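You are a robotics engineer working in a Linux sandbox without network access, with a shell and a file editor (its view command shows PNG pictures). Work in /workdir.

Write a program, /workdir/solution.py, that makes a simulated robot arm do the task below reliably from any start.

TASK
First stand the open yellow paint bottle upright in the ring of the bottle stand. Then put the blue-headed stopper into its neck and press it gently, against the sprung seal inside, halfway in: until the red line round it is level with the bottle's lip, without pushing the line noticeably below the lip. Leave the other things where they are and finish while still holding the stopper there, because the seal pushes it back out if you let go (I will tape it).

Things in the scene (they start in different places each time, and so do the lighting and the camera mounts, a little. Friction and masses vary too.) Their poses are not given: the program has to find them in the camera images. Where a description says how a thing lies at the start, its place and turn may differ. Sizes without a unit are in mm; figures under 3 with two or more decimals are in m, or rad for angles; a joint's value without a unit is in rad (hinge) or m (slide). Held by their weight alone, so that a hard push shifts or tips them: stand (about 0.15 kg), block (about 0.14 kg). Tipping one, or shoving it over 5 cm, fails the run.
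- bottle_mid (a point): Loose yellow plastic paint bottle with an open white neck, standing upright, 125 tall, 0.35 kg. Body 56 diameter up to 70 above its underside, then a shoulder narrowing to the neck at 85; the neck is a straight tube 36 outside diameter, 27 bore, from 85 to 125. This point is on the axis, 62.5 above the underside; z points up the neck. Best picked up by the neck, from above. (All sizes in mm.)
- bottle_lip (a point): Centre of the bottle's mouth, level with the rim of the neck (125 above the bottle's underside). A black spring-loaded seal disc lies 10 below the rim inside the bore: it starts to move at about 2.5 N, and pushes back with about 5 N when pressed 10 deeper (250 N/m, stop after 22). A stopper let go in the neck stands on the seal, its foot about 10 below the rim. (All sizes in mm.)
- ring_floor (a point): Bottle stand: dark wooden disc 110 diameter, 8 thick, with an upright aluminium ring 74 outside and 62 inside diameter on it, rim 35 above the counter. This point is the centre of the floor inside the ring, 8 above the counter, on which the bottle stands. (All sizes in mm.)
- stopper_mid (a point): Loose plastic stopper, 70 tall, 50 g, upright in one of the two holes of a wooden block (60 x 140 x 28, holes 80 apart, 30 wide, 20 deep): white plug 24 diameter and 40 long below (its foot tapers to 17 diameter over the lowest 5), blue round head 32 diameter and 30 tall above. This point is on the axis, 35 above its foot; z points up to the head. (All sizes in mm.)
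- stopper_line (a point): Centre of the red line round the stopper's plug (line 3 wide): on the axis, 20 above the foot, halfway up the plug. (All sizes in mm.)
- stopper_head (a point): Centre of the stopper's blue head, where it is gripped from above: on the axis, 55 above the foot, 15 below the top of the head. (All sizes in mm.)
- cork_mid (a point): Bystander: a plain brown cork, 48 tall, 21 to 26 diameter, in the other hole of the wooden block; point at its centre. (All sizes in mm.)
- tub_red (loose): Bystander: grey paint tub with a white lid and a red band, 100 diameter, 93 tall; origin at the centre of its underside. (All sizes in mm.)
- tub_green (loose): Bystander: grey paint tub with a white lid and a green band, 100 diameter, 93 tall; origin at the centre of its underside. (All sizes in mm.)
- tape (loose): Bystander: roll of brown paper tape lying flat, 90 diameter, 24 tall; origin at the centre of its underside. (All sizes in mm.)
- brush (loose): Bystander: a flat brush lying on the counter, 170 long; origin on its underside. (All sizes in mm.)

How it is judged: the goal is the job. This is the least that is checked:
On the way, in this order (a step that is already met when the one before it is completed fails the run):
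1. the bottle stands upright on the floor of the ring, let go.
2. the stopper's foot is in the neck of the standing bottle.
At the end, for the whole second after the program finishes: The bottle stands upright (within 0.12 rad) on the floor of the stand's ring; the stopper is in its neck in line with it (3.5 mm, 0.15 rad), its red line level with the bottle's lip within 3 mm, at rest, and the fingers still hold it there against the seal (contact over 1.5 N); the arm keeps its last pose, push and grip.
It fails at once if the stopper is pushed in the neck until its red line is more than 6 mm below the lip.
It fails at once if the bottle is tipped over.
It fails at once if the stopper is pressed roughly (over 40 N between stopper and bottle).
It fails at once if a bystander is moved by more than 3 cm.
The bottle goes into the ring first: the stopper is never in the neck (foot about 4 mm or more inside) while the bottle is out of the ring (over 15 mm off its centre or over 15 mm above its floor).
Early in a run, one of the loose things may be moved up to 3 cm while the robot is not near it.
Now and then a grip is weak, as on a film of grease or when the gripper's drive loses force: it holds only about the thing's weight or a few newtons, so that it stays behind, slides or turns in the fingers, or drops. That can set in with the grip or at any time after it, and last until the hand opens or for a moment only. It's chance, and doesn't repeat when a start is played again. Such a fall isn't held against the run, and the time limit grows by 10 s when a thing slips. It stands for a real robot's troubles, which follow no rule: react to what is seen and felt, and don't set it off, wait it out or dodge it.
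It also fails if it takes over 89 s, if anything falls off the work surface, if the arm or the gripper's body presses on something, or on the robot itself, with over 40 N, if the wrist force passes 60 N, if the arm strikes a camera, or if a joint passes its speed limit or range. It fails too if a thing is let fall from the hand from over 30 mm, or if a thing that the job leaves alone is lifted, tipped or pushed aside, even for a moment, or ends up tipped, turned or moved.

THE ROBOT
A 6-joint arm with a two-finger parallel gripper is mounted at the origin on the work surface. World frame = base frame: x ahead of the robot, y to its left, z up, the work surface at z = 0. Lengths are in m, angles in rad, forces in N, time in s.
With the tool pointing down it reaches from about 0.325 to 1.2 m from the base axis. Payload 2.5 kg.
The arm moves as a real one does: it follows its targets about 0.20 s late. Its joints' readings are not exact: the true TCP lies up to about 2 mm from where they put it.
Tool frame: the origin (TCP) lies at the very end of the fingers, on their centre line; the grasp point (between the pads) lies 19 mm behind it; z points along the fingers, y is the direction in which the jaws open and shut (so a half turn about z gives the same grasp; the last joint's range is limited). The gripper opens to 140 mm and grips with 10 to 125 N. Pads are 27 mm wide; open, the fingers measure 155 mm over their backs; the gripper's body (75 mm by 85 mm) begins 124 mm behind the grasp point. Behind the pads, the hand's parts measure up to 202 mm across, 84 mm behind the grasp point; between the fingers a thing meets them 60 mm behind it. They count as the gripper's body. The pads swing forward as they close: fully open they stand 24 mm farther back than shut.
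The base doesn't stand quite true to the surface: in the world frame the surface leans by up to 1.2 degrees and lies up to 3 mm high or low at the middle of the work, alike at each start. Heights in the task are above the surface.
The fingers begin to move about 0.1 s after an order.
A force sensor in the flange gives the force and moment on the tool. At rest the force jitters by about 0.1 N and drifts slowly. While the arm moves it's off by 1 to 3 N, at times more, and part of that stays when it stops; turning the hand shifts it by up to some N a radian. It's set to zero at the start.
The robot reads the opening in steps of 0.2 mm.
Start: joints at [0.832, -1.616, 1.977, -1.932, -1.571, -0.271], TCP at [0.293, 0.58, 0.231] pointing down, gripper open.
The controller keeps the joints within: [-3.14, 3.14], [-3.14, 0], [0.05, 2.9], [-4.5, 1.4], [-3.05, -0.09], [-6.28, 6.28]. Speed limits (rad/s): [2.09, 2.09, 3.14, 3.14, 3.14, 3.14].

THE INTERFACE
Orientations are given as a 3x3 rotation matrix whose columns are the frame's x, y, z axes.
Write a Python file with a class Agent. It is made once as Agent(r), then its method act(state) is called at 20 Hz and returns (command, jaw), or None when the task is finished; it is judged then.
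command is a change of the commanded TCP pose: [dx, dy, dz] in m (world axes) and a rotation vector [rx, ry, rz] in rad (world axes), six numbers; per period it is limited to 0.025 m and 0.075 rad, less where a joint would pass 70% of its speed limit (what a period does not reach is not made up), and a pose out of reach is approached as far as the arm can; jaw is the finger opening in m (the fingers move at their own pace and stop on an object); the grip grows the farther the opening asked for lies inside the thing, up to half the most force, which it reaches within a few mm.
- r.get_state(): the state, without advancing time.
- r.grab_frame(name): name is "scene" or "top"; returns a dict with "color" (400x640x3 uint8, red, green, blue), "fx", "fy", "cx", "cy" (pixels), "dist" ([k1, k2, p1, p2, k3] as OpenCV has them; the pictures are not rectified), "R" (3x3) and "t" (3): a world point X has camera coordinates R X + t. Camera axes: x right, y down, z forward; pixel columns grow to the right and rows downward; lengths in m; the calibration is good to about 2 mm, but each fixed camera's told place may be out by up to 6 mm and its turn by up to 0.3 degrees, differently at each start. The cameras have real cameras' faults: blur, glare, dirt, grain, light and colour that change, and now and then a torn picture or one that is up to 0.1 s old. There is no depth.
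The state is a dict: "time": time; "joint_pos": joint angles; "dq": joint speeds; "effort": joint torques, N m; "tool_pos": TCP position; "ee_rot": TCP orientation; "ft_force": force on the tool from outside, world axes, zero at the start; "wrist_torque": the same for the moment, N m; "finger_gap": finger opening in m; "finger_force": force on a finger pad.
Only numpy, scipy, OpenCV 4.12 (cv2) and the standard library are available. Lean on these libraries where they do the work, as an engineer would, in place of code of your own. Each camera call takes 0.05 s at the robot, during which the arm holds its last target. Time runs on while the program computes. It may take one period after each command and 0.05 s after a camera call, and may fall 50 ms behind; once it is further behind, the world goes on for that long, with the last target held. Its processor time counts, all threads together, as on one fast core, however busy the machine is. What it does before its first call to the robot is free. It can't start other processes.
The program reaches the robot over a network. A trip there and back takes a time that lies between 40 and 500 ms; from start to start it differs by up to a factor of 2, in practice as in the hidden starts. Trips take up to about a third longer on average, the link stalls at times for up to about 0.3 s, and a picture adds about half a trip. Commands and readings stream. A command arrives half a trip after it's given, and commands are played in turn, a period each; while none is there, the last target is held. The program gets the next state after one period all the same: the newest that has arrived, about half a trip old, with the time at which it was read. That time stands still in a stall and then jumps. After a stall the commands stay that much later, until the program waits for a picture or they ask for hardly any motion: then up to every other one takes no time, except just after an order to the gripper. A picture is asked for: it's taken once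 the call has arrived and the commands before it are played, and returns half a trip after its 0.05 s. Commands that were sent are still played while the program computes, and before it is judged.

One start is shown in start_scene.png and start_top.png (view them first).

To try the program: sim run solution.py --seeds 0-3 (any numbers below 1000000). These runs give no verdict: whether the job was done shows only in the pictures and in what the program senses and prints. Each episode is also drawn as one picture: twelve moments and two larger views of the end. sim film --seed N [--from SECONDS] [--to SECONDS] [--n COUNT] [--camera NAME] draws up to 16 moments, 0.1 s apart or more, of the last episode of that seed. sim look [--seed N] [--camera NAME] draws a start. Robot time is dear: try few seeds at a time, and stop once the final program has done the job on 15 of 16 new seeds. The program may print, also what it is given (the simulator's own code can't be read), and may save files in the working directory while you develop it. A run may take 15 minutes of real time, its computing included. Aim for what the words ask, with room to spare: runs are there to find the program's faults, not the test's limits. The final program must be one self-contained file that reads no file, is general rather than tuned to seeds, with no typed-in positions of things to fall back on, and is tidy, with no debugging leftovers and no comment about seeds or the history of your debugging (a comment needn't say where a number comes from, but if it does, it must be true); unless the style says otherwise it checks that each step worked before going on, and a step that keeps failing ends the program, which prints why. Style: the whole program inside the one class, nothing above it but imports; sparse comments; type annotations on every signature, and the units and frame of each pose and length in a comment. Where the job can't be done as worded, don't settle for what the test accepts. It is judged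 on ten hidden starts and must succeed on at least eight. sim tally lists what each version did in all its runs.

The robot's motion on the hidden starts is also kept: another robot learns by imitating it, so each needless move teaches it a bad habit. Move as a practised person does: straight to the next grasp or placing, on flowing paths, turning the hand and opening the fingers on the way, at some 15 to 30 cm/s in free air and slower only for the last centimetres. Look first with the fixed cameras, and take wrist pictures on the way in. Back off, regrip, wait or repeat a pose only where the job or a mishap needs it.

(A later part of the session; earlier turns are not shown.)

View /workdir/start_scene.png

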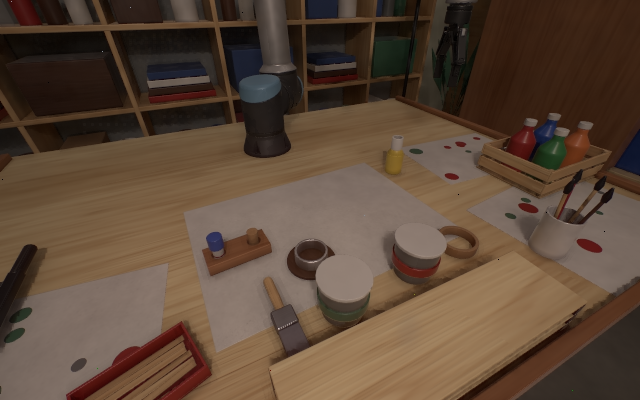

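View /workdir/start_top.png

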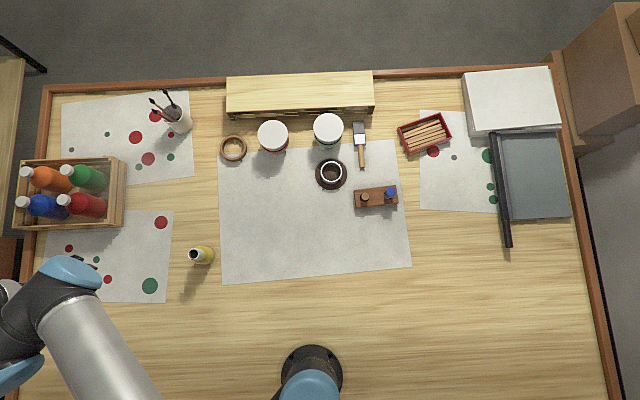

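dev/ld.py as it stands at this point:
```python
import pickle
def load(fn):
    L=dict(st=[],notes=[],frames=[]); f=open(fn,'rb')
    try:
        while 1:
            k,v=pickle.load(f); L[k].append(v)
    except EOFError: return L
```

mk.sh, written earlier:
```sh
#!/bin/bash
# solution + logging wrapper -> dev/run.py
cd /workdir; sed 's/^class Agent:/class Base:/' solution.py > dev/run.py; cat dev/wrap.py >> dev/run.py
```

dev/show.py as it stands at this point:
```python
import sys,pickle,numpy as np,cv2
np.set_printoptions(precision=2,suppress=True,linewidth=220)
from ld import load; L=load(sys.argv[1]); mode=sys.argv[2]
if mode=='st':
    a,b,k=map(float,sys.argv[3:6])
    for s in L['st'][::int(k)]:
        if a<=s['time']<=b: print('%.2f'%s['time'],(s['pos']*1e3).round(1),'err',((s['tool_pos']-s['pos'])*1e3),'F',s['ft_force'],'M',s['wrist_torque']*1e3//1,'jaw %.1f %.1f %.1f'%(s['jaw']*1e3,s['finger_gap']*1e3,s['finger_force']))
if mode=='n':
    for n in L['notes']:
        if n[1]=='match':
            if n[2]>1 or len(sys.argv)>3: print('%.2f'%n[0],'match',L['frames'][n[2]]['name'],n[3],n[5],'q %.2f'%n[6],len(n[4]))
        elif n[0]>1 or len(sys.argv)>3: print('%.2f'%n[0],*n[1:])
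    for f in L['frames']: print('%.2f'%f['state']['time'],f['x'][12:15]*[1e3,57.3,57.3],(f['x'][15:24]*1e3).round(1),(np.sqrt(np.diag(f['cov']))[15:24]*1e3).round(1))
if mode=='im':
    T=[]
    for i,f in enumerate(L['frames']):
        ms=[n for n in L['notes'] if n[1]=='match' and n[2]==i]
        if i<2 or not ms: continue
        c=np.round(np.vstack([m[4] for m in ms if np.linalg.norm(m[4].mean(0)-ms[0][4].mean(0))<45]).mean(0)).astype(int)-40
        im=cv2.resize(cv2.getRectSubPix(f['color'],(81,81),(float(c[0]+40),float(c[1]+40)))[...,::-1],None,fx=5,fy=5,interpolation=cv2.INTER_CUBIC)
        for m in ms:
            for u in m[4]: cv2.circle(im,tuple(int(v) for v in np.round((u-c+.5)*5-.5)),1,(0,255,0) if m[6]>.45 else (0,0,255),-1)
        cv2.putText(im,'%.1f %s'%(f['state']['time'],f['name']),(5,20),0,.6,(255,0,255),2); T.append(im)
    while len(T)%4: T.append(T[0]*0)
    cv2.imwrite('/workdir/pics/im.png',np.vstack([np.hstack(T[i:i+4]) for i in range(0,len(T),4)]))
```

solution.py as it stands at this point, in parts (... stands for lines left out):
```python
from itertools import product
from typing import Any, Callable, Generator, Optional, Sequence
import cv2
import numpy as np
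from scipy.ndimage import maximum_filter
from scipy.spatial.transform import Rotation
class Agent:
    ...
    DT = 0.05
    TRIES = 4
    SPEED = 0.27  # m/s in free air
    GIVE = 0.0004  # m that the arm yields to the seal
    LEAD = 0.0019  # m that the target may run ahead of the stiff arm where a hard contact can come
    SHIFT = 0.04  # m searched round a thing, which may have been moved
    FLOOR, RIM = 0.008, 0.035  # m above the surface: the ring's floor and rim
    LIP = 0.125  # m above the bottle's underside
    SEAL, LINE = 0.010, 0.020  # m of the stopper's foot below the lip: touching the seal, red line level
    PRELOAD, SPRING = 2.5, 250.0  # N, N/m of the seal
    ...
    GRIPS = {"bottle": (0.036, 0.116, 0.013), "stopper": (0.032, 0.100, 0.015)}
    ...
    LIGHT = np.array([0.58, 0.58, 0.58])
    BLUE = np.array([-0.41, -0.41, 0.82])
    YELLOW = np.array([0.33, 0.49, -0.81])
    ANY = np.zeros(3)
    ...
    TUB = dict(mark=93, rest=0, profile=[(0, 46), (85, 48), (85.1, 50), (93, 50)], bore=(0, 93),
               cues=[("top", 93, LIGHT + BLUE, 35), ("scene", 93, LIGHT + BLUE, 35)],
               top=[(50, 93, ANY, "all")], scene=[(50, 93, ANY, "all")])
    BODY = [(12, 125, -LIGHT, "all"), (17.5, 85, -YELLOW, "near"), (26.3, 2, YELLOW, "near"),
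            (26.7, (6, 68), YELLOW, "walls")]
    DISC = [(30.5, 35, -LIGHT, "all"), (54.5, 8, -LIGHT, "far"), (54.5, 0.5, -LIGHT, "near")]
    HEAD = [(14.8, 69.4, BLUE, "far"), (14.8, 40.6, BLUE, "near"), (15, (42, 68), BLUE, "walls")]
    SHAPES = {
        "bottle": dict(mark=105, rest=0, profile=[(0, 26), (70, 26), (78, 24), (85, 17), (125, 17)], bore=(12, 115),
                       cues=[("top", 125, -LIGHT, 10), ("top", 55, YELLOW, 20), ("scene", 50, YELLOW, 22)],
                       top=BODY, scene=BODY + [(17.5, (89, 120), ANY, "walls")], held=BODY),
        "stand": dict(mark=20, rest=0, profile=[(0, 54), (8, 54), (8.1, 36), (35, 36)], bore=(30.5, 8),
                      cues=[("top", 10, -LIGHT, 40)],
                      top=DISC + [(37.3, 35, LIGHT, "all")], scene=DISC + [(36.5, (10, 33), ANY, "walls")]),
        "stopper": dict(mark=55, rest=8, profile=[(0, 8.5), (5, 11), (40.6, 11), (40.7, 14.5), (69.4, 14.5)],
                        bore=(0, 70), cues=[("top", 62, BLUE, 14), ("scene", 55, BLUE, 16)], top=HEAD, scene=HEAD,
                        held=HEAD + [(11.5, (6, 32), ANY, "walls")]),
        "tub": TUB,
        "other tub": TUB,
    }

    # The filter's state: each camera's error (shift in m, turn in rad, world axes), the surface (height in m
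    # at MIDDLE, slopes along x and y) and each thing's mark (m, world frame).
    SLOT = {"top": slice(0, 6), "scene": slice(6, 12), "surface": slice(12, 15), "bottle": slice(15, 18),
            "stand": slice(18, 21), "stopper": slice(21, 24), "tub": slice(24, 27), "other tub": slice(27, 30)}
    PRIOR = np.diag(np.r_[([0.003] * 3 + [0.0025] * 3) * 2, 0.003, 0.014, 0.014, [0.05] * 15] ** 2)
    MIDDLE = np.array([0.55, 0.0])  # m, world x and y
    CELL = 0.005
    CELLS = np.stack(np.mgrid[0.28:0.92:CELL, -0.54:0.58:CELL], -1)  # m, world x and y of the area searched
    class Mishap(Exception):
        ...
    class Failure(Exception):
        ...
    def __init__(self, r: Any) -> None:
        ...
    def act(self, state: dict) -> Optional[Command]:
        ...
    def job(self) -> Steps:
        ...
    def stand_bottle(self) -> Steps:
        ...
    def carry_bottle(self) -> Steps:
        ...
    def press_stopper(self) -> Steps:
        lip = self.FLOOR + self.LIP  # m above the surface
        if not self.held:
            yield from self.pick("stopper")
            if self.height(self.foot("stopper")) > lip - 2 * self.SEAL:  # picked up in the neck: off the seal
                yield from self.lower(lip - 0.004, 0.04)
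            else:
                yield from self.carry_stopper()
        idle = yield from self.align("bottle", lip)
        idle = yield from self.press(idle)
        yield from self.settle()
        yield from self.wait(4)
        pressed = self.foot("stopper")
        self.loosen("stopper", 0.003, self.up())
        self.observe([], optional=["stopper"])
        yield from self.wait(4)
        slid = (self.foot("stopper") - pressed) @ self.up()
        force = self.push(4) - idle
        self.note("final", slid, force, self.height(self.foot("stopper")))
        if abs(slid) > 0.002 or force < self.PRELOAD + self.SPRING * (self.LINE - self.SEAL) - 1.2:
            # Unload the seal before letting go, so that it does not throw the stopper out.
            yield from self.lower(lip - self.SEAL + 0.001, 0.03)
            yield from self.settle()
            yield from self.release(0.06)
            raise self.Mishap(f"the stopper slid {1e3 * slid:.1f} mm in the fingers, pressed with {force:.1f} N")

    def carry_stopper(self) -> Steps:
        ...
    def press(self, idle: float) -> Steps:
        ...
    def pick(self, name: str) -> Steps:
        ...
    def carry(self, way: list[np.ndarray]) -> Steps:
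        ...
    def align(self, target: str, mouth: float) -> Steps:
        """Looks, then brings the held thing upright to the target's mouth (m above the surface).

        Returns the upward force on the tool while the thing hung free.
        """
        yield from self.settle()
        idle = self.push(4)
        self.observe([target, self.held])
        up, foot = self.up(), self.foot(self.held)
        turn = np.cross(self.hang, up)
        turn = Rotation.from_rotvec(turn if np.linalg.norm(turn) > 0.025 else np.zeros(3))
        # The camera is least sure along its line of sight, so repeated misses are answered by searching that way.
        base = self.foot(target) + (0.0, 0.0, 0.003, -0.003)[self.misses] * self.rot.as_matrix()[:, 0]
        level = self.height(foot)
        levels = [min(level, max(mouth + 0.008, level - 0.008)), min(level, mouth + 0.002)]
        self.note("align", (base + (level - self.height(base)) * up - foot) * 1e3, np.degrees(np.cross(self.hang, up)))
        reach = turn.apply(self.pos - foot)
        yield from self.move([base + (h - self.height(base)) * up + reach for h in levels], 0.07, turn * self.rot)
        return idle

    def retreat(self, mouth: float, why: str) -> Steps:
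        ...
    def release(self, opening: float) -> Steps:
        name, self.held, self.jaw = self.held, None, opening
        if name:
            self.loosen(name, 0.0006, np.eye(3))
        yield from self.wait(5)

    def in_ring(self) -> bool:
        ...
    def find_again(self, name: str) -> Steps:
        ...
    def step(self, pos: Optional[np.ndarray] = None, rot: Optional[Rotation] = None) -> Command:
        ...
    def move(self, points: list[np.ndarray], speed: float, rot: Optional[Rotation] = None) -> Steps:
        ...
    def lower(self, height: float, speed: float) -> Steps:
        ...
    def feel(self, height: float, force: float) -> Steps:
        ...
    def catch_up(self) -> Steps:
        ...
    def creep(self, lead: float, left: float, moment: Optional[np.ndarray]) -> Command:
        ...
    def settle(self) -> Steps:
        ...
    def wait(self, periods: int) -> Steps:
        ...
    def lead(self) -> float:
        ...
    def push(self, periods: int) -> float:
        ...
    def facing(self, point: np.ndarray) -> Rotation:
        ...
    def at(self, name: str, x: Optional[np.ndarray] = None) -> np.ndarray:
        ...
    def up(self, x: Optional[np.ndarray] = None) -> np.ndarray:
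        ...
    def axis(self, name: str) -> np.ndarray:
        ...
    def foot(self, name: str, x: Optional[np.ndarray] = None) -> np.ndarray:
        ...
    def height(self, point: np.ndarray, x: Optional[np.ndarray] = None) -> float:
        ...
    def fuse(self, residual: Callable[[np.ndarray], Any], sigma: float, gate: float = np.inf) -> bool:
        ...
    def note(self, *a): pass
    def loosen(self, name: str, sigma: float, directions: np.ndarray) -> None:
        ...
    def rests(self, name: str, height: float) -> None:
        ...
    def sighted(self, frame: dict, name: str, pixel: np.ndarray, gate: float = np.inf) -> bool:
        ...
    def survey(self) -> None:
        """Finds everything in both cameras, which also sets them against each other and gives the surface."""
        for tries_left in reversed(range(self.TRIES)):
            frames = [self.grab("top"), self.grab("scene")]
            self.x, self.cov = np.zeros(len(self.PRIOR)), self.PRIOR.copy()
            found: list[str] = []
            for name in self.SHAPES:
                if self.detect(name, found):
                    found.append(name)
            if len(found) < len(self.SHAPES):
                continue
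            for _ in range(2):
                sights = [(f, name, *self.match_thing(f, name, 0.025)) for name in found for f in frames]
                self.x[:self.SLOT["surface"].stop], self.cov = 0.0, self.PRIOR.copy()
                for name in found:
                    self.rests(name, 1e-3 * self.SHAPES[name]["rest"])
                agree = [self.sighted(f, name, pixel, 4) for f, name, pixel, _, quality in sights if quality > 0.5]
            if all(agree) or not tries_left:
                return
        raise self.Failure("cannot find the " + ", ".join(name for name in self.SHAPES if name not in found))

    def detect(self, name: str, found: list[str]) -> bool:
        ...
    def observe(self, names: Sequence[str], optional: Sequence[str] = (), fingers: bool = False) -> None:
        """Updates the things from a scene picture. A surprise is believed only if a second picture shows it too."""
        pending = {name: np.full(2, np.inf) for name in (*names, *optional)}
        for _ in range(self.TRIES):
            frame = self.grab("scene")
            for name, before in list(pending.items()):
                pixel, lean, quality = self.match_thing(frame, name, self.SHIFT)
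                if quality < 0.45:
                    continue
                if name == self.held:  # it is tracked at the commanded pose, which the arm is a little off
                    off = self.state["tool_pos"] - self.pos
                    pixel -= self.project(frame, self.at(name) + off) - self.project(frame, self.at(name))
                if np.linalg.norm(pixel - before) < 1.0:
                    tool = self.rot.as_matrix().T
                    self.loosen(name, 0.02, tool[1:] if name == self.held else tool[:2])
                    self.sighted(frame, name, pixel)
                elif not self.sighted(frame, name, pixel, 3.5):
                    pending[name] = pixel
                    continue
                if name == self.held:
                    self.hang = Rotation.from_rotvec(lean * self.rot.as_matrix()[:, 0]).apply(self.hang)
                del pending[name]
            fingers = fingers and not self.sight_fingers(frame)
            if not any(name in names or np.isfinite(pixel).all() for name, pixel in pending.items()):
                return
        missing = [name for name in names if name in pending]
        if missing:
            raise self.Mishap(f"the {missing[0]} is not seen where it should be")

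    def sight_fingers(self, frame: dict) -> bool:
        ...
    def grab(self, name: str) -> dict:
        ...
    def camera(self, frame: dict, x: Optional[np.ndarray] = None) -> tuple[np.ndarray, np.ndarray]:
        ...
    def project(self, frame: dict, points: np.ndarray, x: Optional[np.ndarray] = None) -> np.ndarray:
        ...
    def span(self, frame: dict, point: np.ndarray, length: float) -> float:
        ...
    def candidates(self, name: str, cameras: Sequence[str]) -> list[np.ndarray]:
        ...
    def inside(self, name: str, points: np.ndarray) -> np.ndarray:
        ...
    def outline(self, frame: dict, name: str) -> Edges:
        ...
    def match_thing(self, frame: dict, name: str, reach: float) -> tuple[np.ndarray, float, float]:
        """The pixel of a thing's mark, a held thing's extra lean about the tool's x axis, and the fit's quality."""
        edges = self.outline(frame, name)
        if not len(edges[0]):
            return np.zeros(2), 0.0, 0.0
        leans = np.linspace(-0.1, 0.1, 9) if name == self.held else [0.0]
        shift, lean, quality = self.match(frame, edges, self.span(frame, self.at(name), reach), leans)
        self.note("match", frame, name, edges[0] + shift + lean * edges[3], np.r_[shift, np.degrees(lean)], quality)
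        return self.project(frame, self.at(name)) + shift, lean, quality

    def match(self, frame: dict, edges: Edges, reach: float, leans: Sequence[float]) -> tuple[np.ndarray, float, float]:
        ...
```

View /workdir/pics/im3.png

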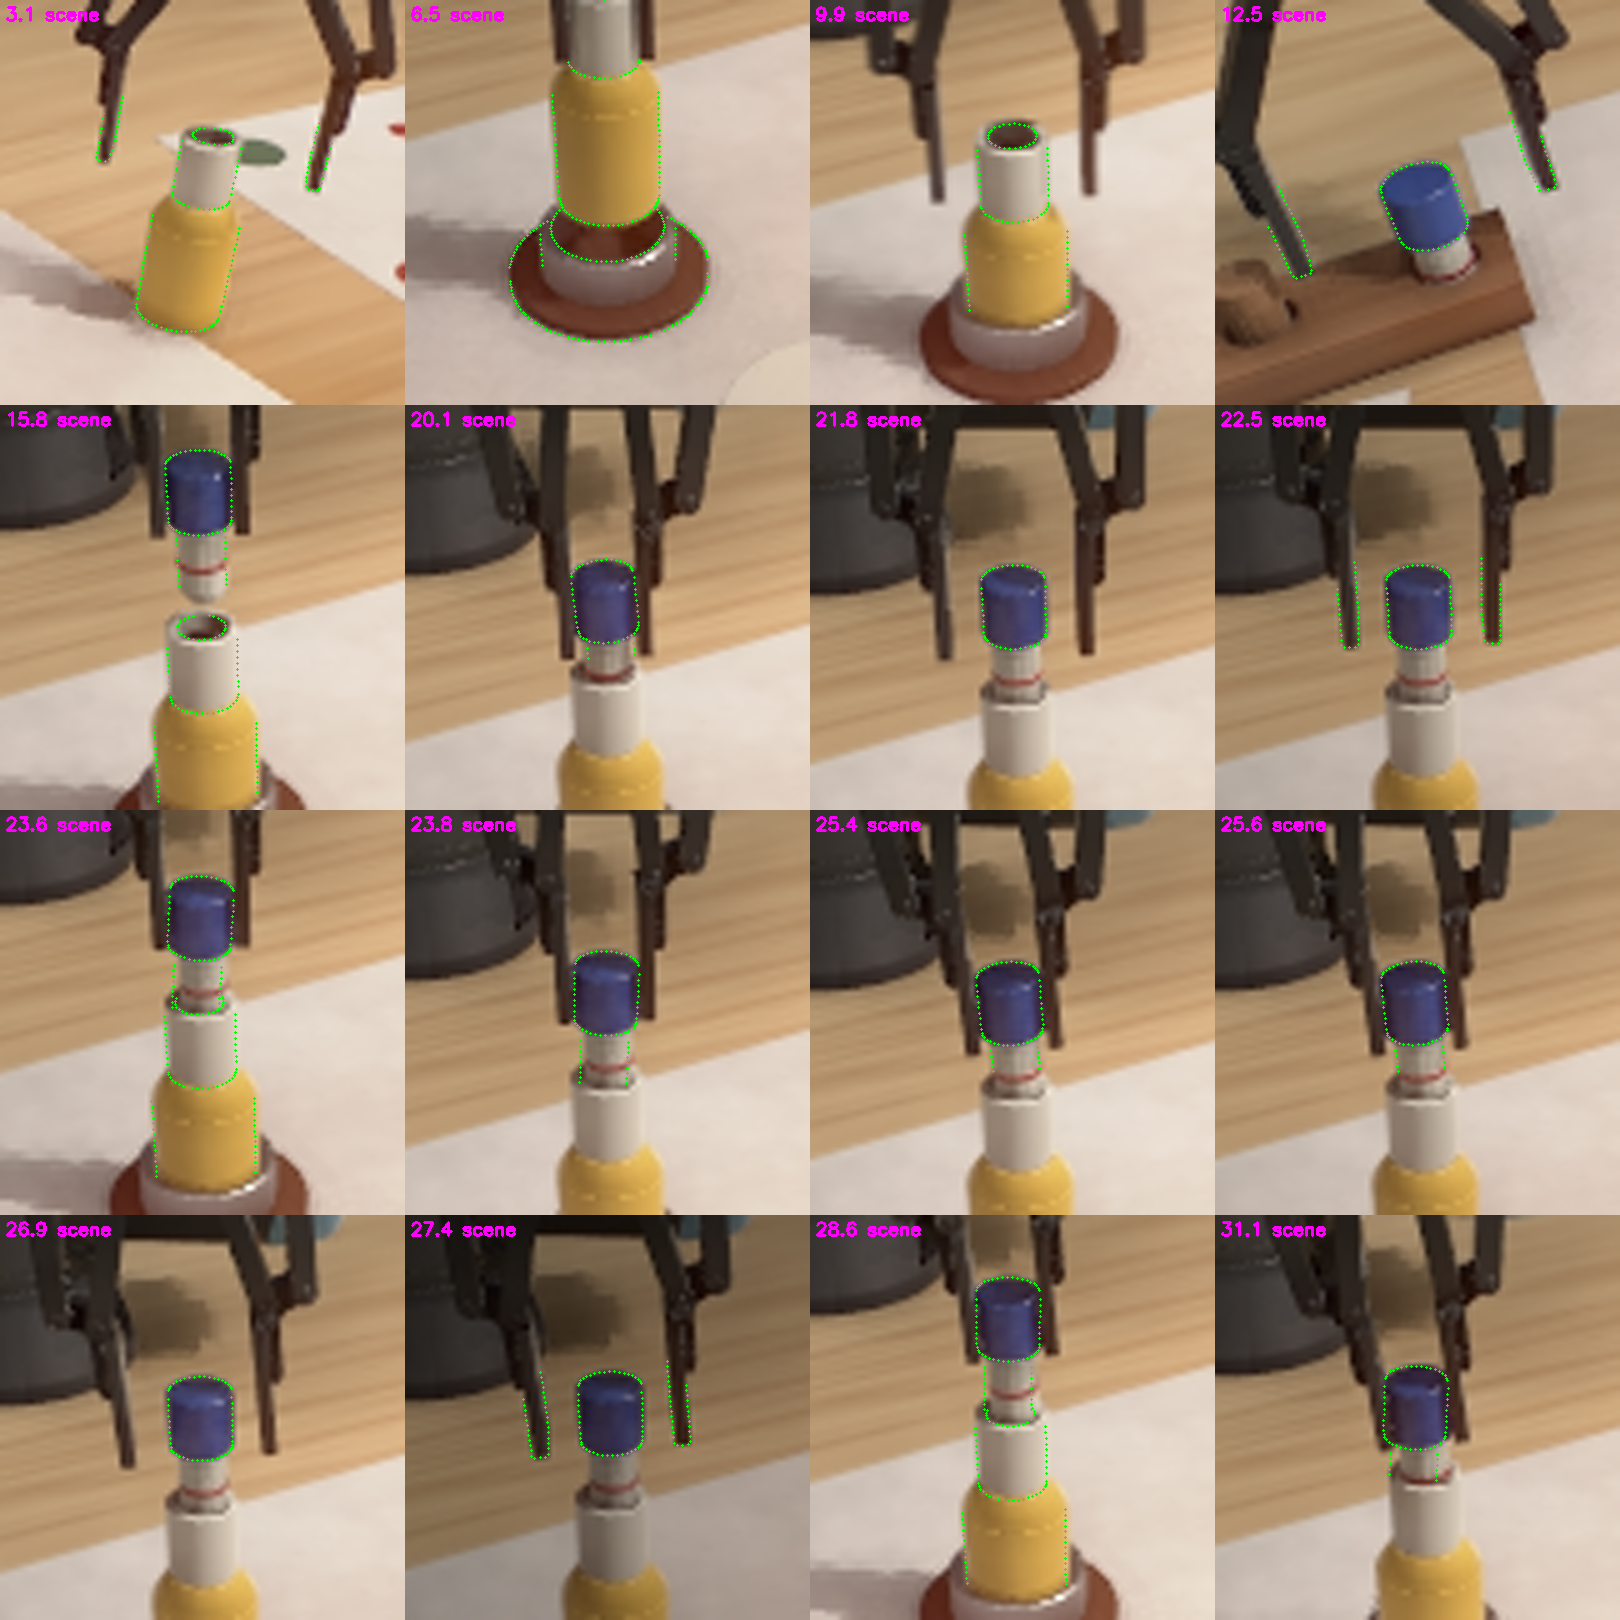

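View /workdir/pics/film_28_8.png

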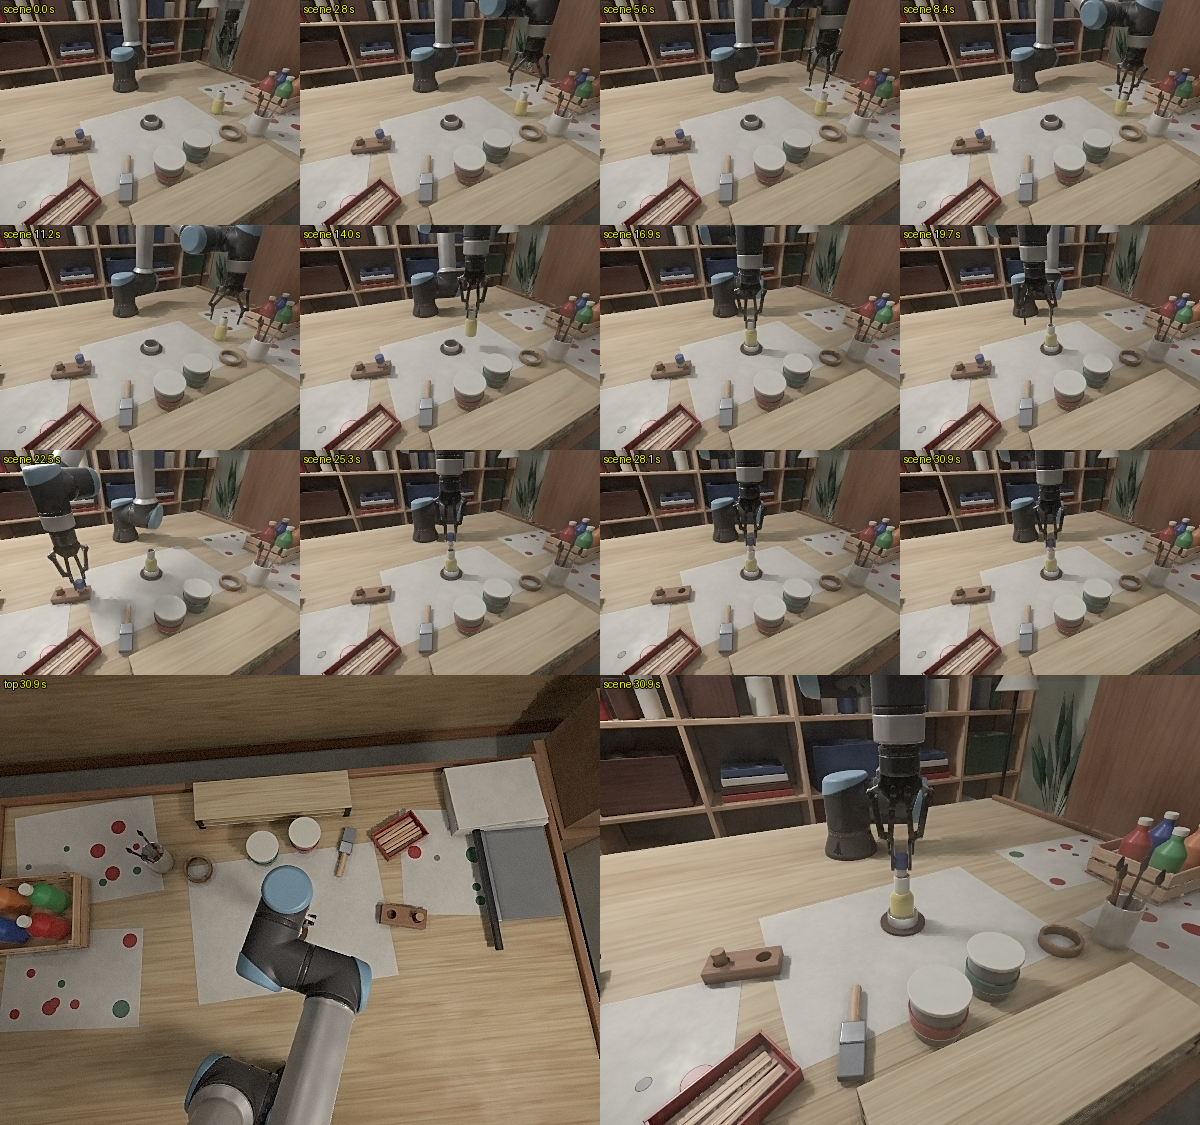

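```bash
cd /workdir; python3 dev/show.py data/log_5296969043.pkl st 15.5 20 2;python3 dev/show.py data/log_5296969043.pkl n | grep -v '^[0-9.]* \['; cat > dev/fin.py <<'E'
import sys,cv2,numpy as np
from ld import load
T=[]
for fn in sys.argv[1:]:
    L=load(fn); i=len(L['frames'])-1
    m=[n for n in L['notes'] if n[1]=='match' and n[2]==i]
    if not m: continue
    m=m[0]; c=m[4].mean(0).round(); w=int(np.ptp(m[4][:,0])*1.1)
    im=cv2.getRectSubPix(L['frames'][i]['color'],(2*w,3*w),(c[0],c[1]+w*.6))[...,::-1].astype(float)
    im=np.clip(im*245/np.percentile(im,99),0,255).astype(np.uint8)
    im=cv2.resize(im,(260,390),interpolation=cv2.INTER_CUBIC); cv2.putText(im,fn[-10:-4],(5,20),0,.6,(255,0,255),2); T.append(im)
while len(T)%6: T.append(T[0]*0)
cv2.imwrite('/workdir/pics/im.png',np.vstack([np.hstack(T[i:i+6]) for i in range(0,len(T),6)]))
E
python3 dev/fin.py data/log_*
```

View /workdir/pics/im.png

```text
15.50 [629.1  35.  188.4] err [-0.27 -0.98  2.48] F [-2.78  1.36 -0.36] M [ 39.  47. -19.] jaw 22.5 29.1 61.1
15.61 [629.   35.  186.9] err [-0.1  -0.33  2.37] F [-3.01  0.89 -0.29] M [17. 59. -9.] jaw 22.5 29.1 61.1
15.88 [628.9  35.  180.5] err [ 0.21 -0.03  8.03] F [-2.91  1.04  0.11] M [ 19.  70. -14.] jaw 22.5 29.1 61.1
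15.97 [628.8  35.  176. ] err [ 0.31 -0.04 12.09] F [-3.13  0.91  0.75] M [  8.  56. -12.] jaw 22.5 29.1 61.1
16.07 [628.8  35.  175.2] err [ 0.33 -0.05 10.26] F [-3.28  0.38  0.67] M [ 5. 63. -8.] jaw 22.5 29.1 61.1
16.18 [628.8  35.  175.2] err [ 0.13 -0.02  5.91] F [-2.99  1.69  0.17] M [ 29.  58. -27.] jaw 22.5 29.1 61.1
16.27 [628.8  35.  175.2] err [-0.05  0.    2.55] F [-2.26  1.57 -0.83] M [ 19.  46. -22.] jaw 22.5 29.1 61.1
16.38 [628.8  35.  174.4] err [-0.07  0.01  1.84] F [-2.6   0.91 -0.01] M [ 10.  56. -12.] jaw 22.5 29.1 61.1
16.48 [628.8  35.  173.7] err [-0.05  0.01  1.9 ] F [-2.29  0.66 -0.26] M [ 10.  42. -10.] jaw 22.5 29.1 61.1
16.57 [628.8  35.  173.2] err [-0.01  0.    1.9 ] F [-2.38  1.06  0.16] M [11. 45. -6.] jaw 22.5 29.1 61.1
16.68 [628.8  35.  172.5] err [-0.01  0.    1.9 ] F [-2.11  1.09 -0.08] M [ 14.  39. -18.] jaw 22.5 29.1 61.1
16.77 [628.8  35.  171.9] err [-0.02  0.    1.9 ] F [-2.31  0.93 -0.53] M [  8.  39. -12.] jaw 22.5 29.1 61.1
16.88 [628.7  35.  171.3] err [-0.01  0.    1.9 ] F [-2.21  0.64 -0.36] M [ 10.  39. -11.] jaw 22.5 29.1 61.1
16.98 [628.7  35.  170.7] err [-0.01 -0.    1.9 ] F [-2.54  0.62 -0.32] M [-10.  37. -14.] jaw 22.5 29.1 61.1
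17.07 [628.8  34.9 170.2] err [-0.02  0.08  1.9 ] F [-1.99  0.42  0.32] M [-168.  -60.   -5.] jaw 22.5 29.1 61.1
17.17 [628.9  34.6 169.7] err [-0.11  0.3   1.9 ] F [-2.22 -0.25  0.79] M [-226.  -92.   -5.] jaw 22.5 29.1 61.1
17.27 [629.1  34.4 169. ] err [-0.22  0.48  1.9 ] F [-1.85 -0.05  0.73] M [-237. -106.  -14.] jaw 22.5 29.1 61.1
17.37 [629.2  34.1 168.5] err [-0.3   0.64  1.9 ] F [-2.18  0.22  1.21] M [-236.  -93.  -10.] jaw 22.5 29.1 61.1
17.48 [629.4  33.9 167.9] err [-0.38  0.71  1.91] F [-2.39 -0.24 -0.18] M [-227. -115.   -5.] jaw 22.5 29.1 61.1
17.57 [629.5  33.6 167.3] err [-0.44  0.73  1.91] F [-1.85  0.41  0.11] M [-218. -116.  -14.] jaw 22.5 29.1 61.1
17.68 [629.7  33.4 166.7] err [-0.46  0.73  1.91] F [-1.82  0.16  0.13] M [-210. -129.  -13.] jaw 22.5 29.1 61.1
17.77 [629.9  33.2 166.1] err [-0.5   0.73  1.91] F [-1.91  0.65 -0.15] M [-196. -132.  -16.] jaw 22.5 29.1 61.1
17.88 [630.1  33.  165. ] err [-0.5   0.67  2.37] F [-2.34  0.77 -0.51] M [-160. -131.  -12.] jaw 22.5 29.1 61.1
17.98 [630.1  32.9 163.9] err [-0.4   0.49  2.86] F [-2.52  1.38 -0.02] M [  4.  35. -18.] jaw 22.5 29.1 61.1
18.07 [630.1  32.9 162.8] err [-0.25  0.29  3.19] F [-2.81  1.35  0.34] M [ 13.  63. -23.] jaw 22.5 29.1 61.1
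18.18 [630.1  32.9 161.7] err [-0.09  0.13  3.38] F [-3.28  1.41  2.38] M [ 94. 249. -10.] jaw 22.5 29.1 61.2
18.27 [630.1  32.9 160.6] err [0.05 0.05 3.57] F [-3.87  1.08  2.83] M [181. 398.  -4.] jaw 22.5 29.1 61.3
18.38 [630.1  32.9 159.5] err [0.09 0.02 3.62] F [-3.94  1.66  3.13] M [216. 434. -11.] jaw 22.5 29.1 61.3
18.48 [630.   32.9 158.4] err [0.11 0.01 3.65] F [-4.08  1.51  3.2 ] M [237. 450. -12.] jaw 22.5 29.1 61.3
18.57 [630.   32.9 157.3] err [0.13 0.01 3.67] F [-4.    1.4   3.38] M [240. 473.  -7.] jaw 22.5 29.1 61.3
18.68 [630.   32.9 156.2] err [0.15 0.   3.69] F [-3.82  1.6   3.56] M [255. 498.  -6.] jaw 22.5 29.1 61.4
18.77 [630.   33.  155.2] err [0.17 0.   3.67] F [-3.56  1.53  3.89] M [272. 512.  -7.] jaw 22.5 29.1 61.4
18.88 [630.   33.  155.2] err [0.17 0.   2.59] F [-3.6   1.7   4.25] M [282. 526. -10.] jaw 22.5 29.1 61.4
18.98 [630.   33.  155.2] err [ 0.17 -0.    1.53] F [-4.11  1.43  4.02] M [284. 552.   0.] jaw 22.5 29.1 61.4
19.07 [630.   33.  155.2] err [0.16 0.01 0.8 ] F [-3.89  1.28  4.06] M [294. 546.  -1.] jaw 22.5 29.1 61.4
19.18 [630.   33.  155.2] err [0.16 0.   0.49] F [-3.63  1.16  3.87] M [286. 553.  -5.] jaw 22.5 29.1 61.4
19.44 [630.   33.  155.2] err [0.18 0.   0.3 ] F [-3.71  1.26  4.1 ] M [294. 561.  -6.] jaw 22.5 29.1 61.4
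19.54 [630.   33.  155.2] err [0.18 0.   0.29] F [-3.56  1.38  4.2 ] M [297. 562.  -9.] jaw 22.5 29.1 61.4
3.27 match scene bottle [ 0.05 -0.05  0.  ] q 0.92 124
3.27 fuse [-0.05  0.05] 0.3
3.27 match scene fingers [ 0.1  -0.05] q 0.89 56
3.27 fuse [-0.1   0.03] 0.1
4.07 fuse [0.] 0.0
6.17 match scene stand [8.4 4.4 0. ] q 0.85 165
6.17 fuse [-8.4 -4.4] 35.9
6.17 match scene bottle [ 0.15 -0.15  0.  ] q 0.94 135
6.17 fuse [-0.22  0.13] 0.5
6.34 match scene stand [8.35 4.5  0.  ] q 0.86 165
6.34 fuse [-8.35 -4.5 ] 1.2
6.34 align [23.47  7.37 -0.31] [ 0.01  0.01 -0.  ]
9.13 fuse [1.67] 2.3
9.56 match scene bottle [-0.15  0.65  0.  ] q 0.88 112
9.56 fuse [ 0.15 -0.65] 1.7
9.56 match scene stopper [0.1 0.  0. ] q 1.00 64
9.56 fuse [-0.1  0. ] 0.4
12.46 match scene stopper [ 0.15 -0.05  0.  ] q 1.00 64
12.46 fuse [-0.15  0.05] 0.6
12.46 match scene fingers [-0.4 -0.4] q 0.86 76
12.46 fuse [0.4 0.2] 0.8
13.16 fuse [0.] 0.0
15.78 match scene bottle [-0.2   0.15  0.  ] q 0.85 107
15.78 fuse [ 0.2  -0.15] 0.9
15.78 match scene stopper [-0.1   0.25  0.  ] q 0.93 90
15.78 fuse [ 0.06 -0.32] 0.5
15.78 align [-0.18 -0.01  0.01] [ 0.02  0.02 -0.  ]
18.82 seal 0.0072 0.1750138944928356
19.39 match scene stopper [ 0.1  -0.35 -1.72] q 0.89 75
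19.39 fuse [-0.03  0.25] 0.2
19.59 final 0.0006040482449241117 4.204941589343242 0.11556897783651258
```

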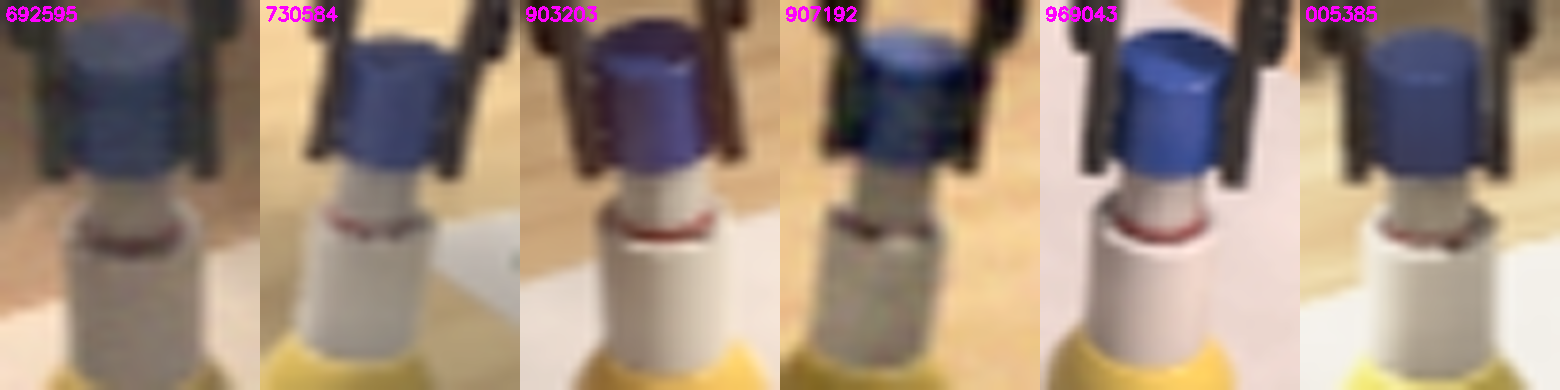

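```bash
cd /workdir; cat > dev/tab.py <<'E'
import sys,numpy as np
from ld import load
np.set_printoptions(precision=1,suppress=True,linewidth=220,sign='+',floatmode='fixed')
for fn in sys.argv[1:]:
    L=load(fn); N=L['notes']; S=L['st']; o=fn[-10:-4]
    for i,n in enumerate(N):
        if n[1]=='match' and n[2]>1 and n[6]>.45 and not(n[3]=='stopper' and not L['frames'][n[2]]['held']): o+=' %s%s%s'%(n[3][:3],'*' if L['frames'][n[2]]['held']==n[3] else '',np.array(n[5][:2]))
        if n[1]=='seal': o+=' SEAL %.1f'%(n[2]*1e3-10); break
    o+='\n      '
    for n in N:
        if n[1]=='align':
            seg=[s for s in S if s['time']>n[0]]; h=seg[2]['held']; k=[i for i,s in enumerate(seg) if s['held']!=h]; seg=seg[:k[0]] if k else seg
            if len(seg)<20: continue
            f=L['frames'][1]; v=-f['R'].T@f['t']-seg[0]['pos']; v[2]=0; v/=np.linalg.norm(v)
            d=(seg[-1]['pos']-seg[10]['pos']); s=seg[0]['x'][13:15]; d[:2]+=d[2]*s
            o+=' %s yield to cam %.1f side %.1f peak %.0f;'%(h,d@v*1e3,np.cross(v,d)[2]*1e3,max(q['ft_force'][2] for q in seg)-seg[0]['ft_force'][2])
    fl=[n[2] for n in N if n[1]=='fuse' and len(n[2])==1 and n[0]>5 and abs(n[2][0])>.02]
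    print(o,'floor',fl[:1],'plane',S[-1]['x'][12:15]*[1e3,573,573],'ring',S[-1]['x'][18:20]*1e3,'minfinger',min([s['finger_force'] for s in S if s['held']]or[0]))
E
python3 dev/tab.py data/log_*
```

```text
692595 bot[+0.0 -0.2] fin[-0.1 -0.1] sta[-0.1 +0.2] bot*[+0.4 +0.8] bot[+0.2 +0.5] fin[-0.6 +0.2] bot[+0.1 +0.2] sto*[+0.4 -0.2] SEAL -1.8
       bottle yield to cam -0.0 side -0.0 peak 5; stopper yield to cam 1.2 side 0.0 peak 5; floor [array([-0.9])] plane [+1.3 -4.5 +4.2] ring [+463.7  -27.1] minfinger 36.87689048593711
730584 bot[+0.0 -0.1] fin[+0.2 +0.4] sta[-0.2 +0.0] bot*[-0.7 +0.2] bot[+0.2 -0.1] fin[-0.2 -1.0] bot[+0.1 -0.1] sto*[-0.6 -0.3] SEAL -0.6
       bottle yield to cam 0.0 side 0.0 peak 8; stopper yield to cam 0.3 side 0.9 peak 6; floor [array([-0.6])] plane [+1.1 -5.2 +4.0] ring [+438.9 +266.7] minfinger 36.773304230882786
903203 bot[-0.1 -0.2] fin[-0.1 +0.2] sta[-0.1 +0.2] bot*[+0.5 +0.1] bot[+0.1 +0.4] fin[-0.7 +0.3] bot[-0.1 +0.4] sto*[+0.4 -0.2] SEAL 3.8
       bottle yield to cam 0.0 side -0.0 peak 7; stopper yield to cam 0.0 side 0.0 peak 5; stopper yield to cam -0.0 side -0.0 peak 2; stopper yield to cam 0.2 side -1.6 peak 6; floor [array([-0.3])] plane [+2.0 -5.7 +3.3] ring [+483.5  -52.9] minfinger 2.881205901503563
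907192 bot[-0.1 +4.5] fin[+0.9 +0.1] bot[+0.0 +4.6] sta[+0.2 +0.2] bot*[+0.1 -0.2] bot[+0.1 -0.1] fin[-0.4 +0.4] bot[-0.1 +0.1] sto*[+0.2 +0.5] SEAL -1.0
       bottle yield to cam 0.0 side -0.0 peak 7; stopper yield to cam 0.8 side -0.4 peak 6; floor [] plane [+1.9 -6.5 +2.9] ring [+384.0 +250.0] minfinger 44.93439554935321
969043 bot[+0.1 -0.1] fin[+0.1 -0.1] sta[+8.4 +4.4] bot*[+0.2 -0.2] sta[+8.4 +4.5] bot[-0.2 +0.6] fin[-0.4 -0.4] bot[-0.2 +0.2] sto*[-0.1 +0.2] SEAL -2.8
       bottle yield to cam -0.0 side -0.0 peak 7; stopper yield to cam 2.5 side -0.7 peak 5; floor [array([+1.7])] plane [+0.5 -6.1 +1.5] ring [+627.4  +35.5] minfinger 50.113658364862204
005385 bot[+5.7 +2.0] fin[+1.2 +1.5] bot[+5.8 +2.1] bot[-0.1 +0.0] bot[-0.1 -0.2] fin[-0.1 +0.5] bot[-0.1 +0.3] bot[-0.2 -0.5] fin[+0.0 +0.4] sta[+0.2 +0.2] bot*[-0.3 -0.1] bot[+0.3 +0.5] fin[-1.1 -0.8] bot[+0.1 -0.1] sto*[+0.0 -0.2] SEAL -0.8
       bottle yield to cam -0.0 side -0.0 peak 4; stopper yield to cam 0.0 side 0.0 peak 5; floor [array([-0.1])] plane [+1.1 -6.1 +4.6] ring [+485.1  -19.6] minfinger 4.942318190296646
```

```bash
cd /workdir; cat > dev/ed.py <<'E'
s=open('/workdir/solution.py').read()
def rep(a,b):
    global s
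    assert s.count(a)==1,(s.count(a),a); s=s.replace(a,b)
def between(a,b,new):
    global s
    i=s.index(a); j=s.index(b,i); s=s[:i]+new+s[j:]
def save(): open('/workdir/solution.py','w').write(s)
E
cd dev; python3 - <<'E'
from ed import *
rep('TRIES = 4','TRIES = 6')
rep('''top=HEAD, scene=HEAD,
                        held=HEAD + [(11.5, (6, 32), ANY, "walls")]),''','''
                        top=HEAD, scene=HEAD, held=HEAD),''')
rep('16)], \n','16)],\n')
rep('''if name == self.held else [0.0]
''','''if name == self.held == "bottle" else [0.0]
''')
rep("a held thing's extra lean","the held bottle's extra lean")
rep('(0.0, 0.0, 0.003, -0.003)[self.misses]','0.003 * (self.misses // 2) * (-1) ** self.misses')
rep('''        if name:
            self.loosen(name, 0.0006, np.eye(3))
''','''        if name:  # it rights itself from any lean that it had between the pads
            self.loosen(name, 0.0006, np.eye(3))
            self.loosen(name, 0.0015, self.rot.as_matrix()[:, 0])
''')
rep('''        if abs(slid) > 0.002 or force < self.PRELOAD + self.SPRING * (self.LINE - self.SEAL) - 1.2:
''','''        wanted = self.PRELOAD + self.SPRING * (self.LINE - self.SEAL)
        if abs(slid) > 0.002 or force < wanted - 1.3 or self.state["finger_force"] < 15:
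''')
rep('''f"the stopper slid {1e3 * slid:.1f} mm in the fingers, pressed with {force:.1f} N"''','''f"the grip on the stopper gave way (slid {1e3 * slid:.1f} mm, pressed with {force:.1f} N)"''')
rep('''        for _ in range(self.TRIES):
            frame = self.grab("scene")''','''        for _ in range(4):
            frame = self.grab("scene")''')
rep('reversed(range(self.TRIES))','reversed(range(4))')
save()
E
cd ..; mkdir -p old; mv data/log_* old/; dev/mk.sh; sim run dev/run.py --seeds 9-16 | grep -v drawn;python3 dev/tab.py data/log_*
```

```text
seed 9: ran (22.03 s, 0.27 s of it while the program computed)
  peaks (forces smoothed over 0.04 s; joint_speed as a share of its limit): {'wrist_N': 16.34, 'joint_speed': 0.43}
  printed:
    LOG /workdir/data/log_5449306072.pkl
    7.3 align [-0.7 -0.6  0. ] [-0.1  0.   0. ]
    16.3 align [0.3 0.1 0. ] [-0.  0.  0.]
    19.8 seal 9.0 0.5
    20.6 final -0.0 4.3 113.4
    Done: the bottle stands in the ring and the stopper is held with its line at the lip.
seed 10: ran (24.55 s, 0.32 s of it while the program computed)
  peaks (forces smoothed over 0.04 s; joint_speed as a share of its limit): {'wrist_N': 15.24, 'joint_speed': 0.37}
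  printed:
    LOG /workdir/data/log_5449256681.pkl
    8.1 align [-13.5  10.1   0.2] [-0. -0. -0.]
    19.1 align [1.1 1.1 0. ] [-0.  0.  0.]
    22.4 seal 9.4 0.6
    23.2 final 0.1 4.7 113.1
    Done: the bottle stands in the ring and the stopper is held with its line at the lip.
seed 11: ran (24.37 s, 0.27 s of it while the program computed)
  peaks (forces smoothed over 0.04 s; joint_speed as a share of its limit): {'wrist_N': 18.69, 'joint_speed': 0.33}
  printed:
    LOG /workdir/data/log_5449260861.pkl
    7.8 align [ 0.8  0.9 -0. ] [-0.  0.  0.]
    18.5 align [0.4 0.5 0. ] [-0.1  0.   0. ]
    22.1 seal 8.6 0.4
    22.9 final -0.0 4.9 114.0
    Done: the bottle stands in the ring and the stopper is held with its line at the lip.
seed 12: ran (21.48 s, 0.25 s of it while the program computed)
  peaks (forces smoothed over 0.04 s; joint_speed as a share of its limit): {'wrist_N': 20.34, 'joint_speed': 0.52}
  printed:
    LOG /workdir/data/log_5449220214.pkl
    6.6 align [-0.7 -1.9  0. ] [-1.1  0.7  0. ]
    15.6 align [0.5 0.3 0. ] [ 0. -0. -0.]
    19.1 seal 8.8 0.9
    20.1 final -0.1 4.9 113.6
    Done: the bottle stands in the ring and the stopper is held with its line at the lip.
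seed 13: ran (22.49 s, 0.26 s of it while the program computed)
  peaks (forces smoothed over 0.04 s; joint_speed as a share of its limit): {'wrist_N': 19.39, 'joint_speed': 0.44}
  printed:
    LOG /workdir/data/log_5471737503.pkl
    6.8 align [ 14.7 -22.   -0.1] [ 0. -0. -0.]
    17.1 align [-0.   0.1  0. ] [ 0. -0. -0.]
    20.3 seal 8.0 0.5
    21.1 final -0.2 4.8 114.4
    Done: the bottle stands in the ring and the stopper is held with its line at the lip.
seed 14: ran (22.48 s, 0.33 s of it while the program computed)
  peaks (forces smoothed over 0.04 s; joint_speed as a share of its limit): {'wrist_N': 17.53, 'joint_speed': 0.5}
  printed:
    LOG /workdir/data/log_5472836461.pkl
    7.2 align [-14.6   4.    0.2] [-0.1  0.   0. ]
    16.7 align [-0.4 -0.   0. ] [ 0. -0. -0.]
    20.2 seal 7.4 0.6
    21.0 final 0.2 5.1 115.2
    Done: the bottle stands in the ring and the stopper is held with its line at the lip.
seed 15: ran (22.27 s, 0.28 s of it while the program computed)
  peaks (forces smoothed over 0.04 s; joint_speed as a share of its limit): {'wrist_N': 17.03, 'joint_speed': 0.52}
  printed:
    LOG /workdir/data/log_5473349481.pkl
    7.2 align [-1.7  0.5  0. ] [-0.8  0.8  0. ]
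    16.5 align [0.4 1.1 0. ] [ 0. -0. -0.]
    20.0 seal 7.2 0.8
    20.8 final -0.2 4.8 115.2
    Done: the bottle stands in the ring and the stopper is held with its line at the lip.
seed 16: ran (22.71 s, 0.17 s of it while the program computed)
  peaks (forces smoothed over 0.04 s; joint_speed as a share of its limit): {'wrist_N': 15.71, 'joint_speed': 0.42}
  printed:
    LOG /workdir/data/log_5475078855.pkl
    7.2 align [ 0.9 -0.2 -0. ] [-0.1 -0.2 -0. ]
    17.4 align [0.5 0.4 0. ] [-0.   0.1  0. ]
    20.6 seal 9.4 0.7
    21.3 final 0.1 5.1 113.0
    Done: the bottle stands in the ring and the stopper is held with its line at the lip.
8 run
220214 bot[-0.1 +0.0] fin[+1.5 +0.9] sta[+0.1 +0.2] bot*[-0.2 -0.5] bot[+0.2 +0.2] fin[+0.2 +0.1] bot[+0.2 +0.4] sto*[-0.2 +0.2] SEAL -1.2
       bottle yield to cam -0.0 side -0.0 peak 9; stopper yield to cam 0.0 side 0.0 peak 5; floor [array([+0.3])] plane [ +0.3 -11.6  +0.3] ring [+486.2  +50.4] minfinger 36.586753078736365
256681 bot[-0.1 -0.2] fin[+1.5 +0.6] sta[-0.5 -3.3] bot*[-0.2 -0.2] sta[-0.5 -3.3] bot[+0.2 +0.1] fin[+0.2 -0.1] bot[+0.2 +0.1] sto*[-0.7 -0.1] SEAL -0.6
       bottle yield to cam 0.0 side 0.0 peak 8; stopper yield to cam 1.1 side -0.8 peak 5; floor [array([+0.3])] plane [+2.5 -4.6 +4.0] ring [+522.5 +255.5] minfinger 35.92960641137324
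260861 bot[-6.7 +3.0] fin[-1.0 -0.1] bot[-6.6 +3.0] sta[+0.1 +0.1] bot*[-0.6 +0.1] bot[-0.1 +0.1] fin[+0.1 -0.4] bot[+0.1 -0.2] sto*[-0.3 -0.5] SEAL -1.4
       bottle yield to cam -0.0 side -0.0 peak 9; stopper yield to cam -0.0 side -0.0 peak 5; floor [array([+1.2])] plane [-0.7 -7.3 +2.9] ring [+440.7 +127.7] minfinger 37.57039665884804
306072 bot[+1.7 -4.0] fin[+1.0 -0.5] bot[+1.6 -4.0] sta[+0.1 +0.2] bot*[+0.4 +0.7] bot[+0.3 +0.6] fin[-0.2 -0.4] bot[+0.2 +0.2] sto*[-0.1 +0.0] SEAL -1.0
       bottle yield to cam 0.0 side 0.0 peak 6; stopper yield to cam 1.1 side -0.2 peak 5; floor [array([+1.6])] plane [+2.0 -5.5 +5.1] ring [+564.9   +5.2] minfinger 42.739476953283884
737503 bot[-0.1 -0.2] fin[+0.9 -0.1] sta[-3.1 +4.2] bot*[-0.2 +0.4] sta[-3.0 +4.2] bot[+0.1 +0.1] fin[+0.1 -0.1] bot[+0.1 +0.1] sto*[-0.1 +0.2] SEAL -2.0
       bottle yield to cam -0.0 side -0.0 peak 10; stopper yield to cam 1.5 side -0.4 peak 5; floor [array([+0.5])] plane [+1.9 -3.6 +1.9] ring [+504.9 +172.3] minfinger 51.885349061340094
836461 bot[+0.0 +0.2] fin[+0.5 -0.7] sta[-1.2 -4.0] bot*[+0.4 +0.8] sta[-1.2 -4.0] bot[+0.2 +0.4] fin[+0.6 +0.4] bot[-0.4 -0.3] sto*[-0.2 -0.2] SEAL -2.6
       bottle yield to cam -0.0 side -0.0 peak 4; stopper yield to cam 1.4 side -0.6 peak 5; floor [array([-0.3])] plane [+1.0 -7.6 +2.0] ring [+601.1  -11.1] minfinger 36.50947942918236
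349481 bot[-8.1 +0.2] fin[+0.6 +0.4] bot[-8.1 +0.2] sta[+0.1 +0.0] bot*[-0.8 +0.6] bot[+0.1 +0.2] fin[+0.4 +0.4] bot[+0.2 -0.2] sto*[-0.4 -0.1] SEAL -2.8
       bottle yield to cam -0.0 side -0.1 peak 4; stopper yield to cam 1.4 side -0.6 peak 5; floor [array([+2.0])] plane [+1.2 -6.9 +1.4] ring [+623.5 +145.4] minfinger 36.23321264516562
078855 bot[+10.4  -3.7] fin[+0.5 +1.5] bot[+10.4  -3.7] sta[+0.2 +0.1] bot*[-0.1 -0.7] bot[+0.2 +0.2] fin[-0.1 -0.4] bot[+0.1 +0.1] sto*[-0.2 -0.2] SEAL -0.6
       bottle yield to cam -0.0 side 0.0 peak 7; stopper yield to cam -0.0 side -0.0 peak 5; floor [array([-0.8])] plane [+1.0 -6.4 +4.8] ring [+411.2 +195.3] minfinger 42.815074474783614
```

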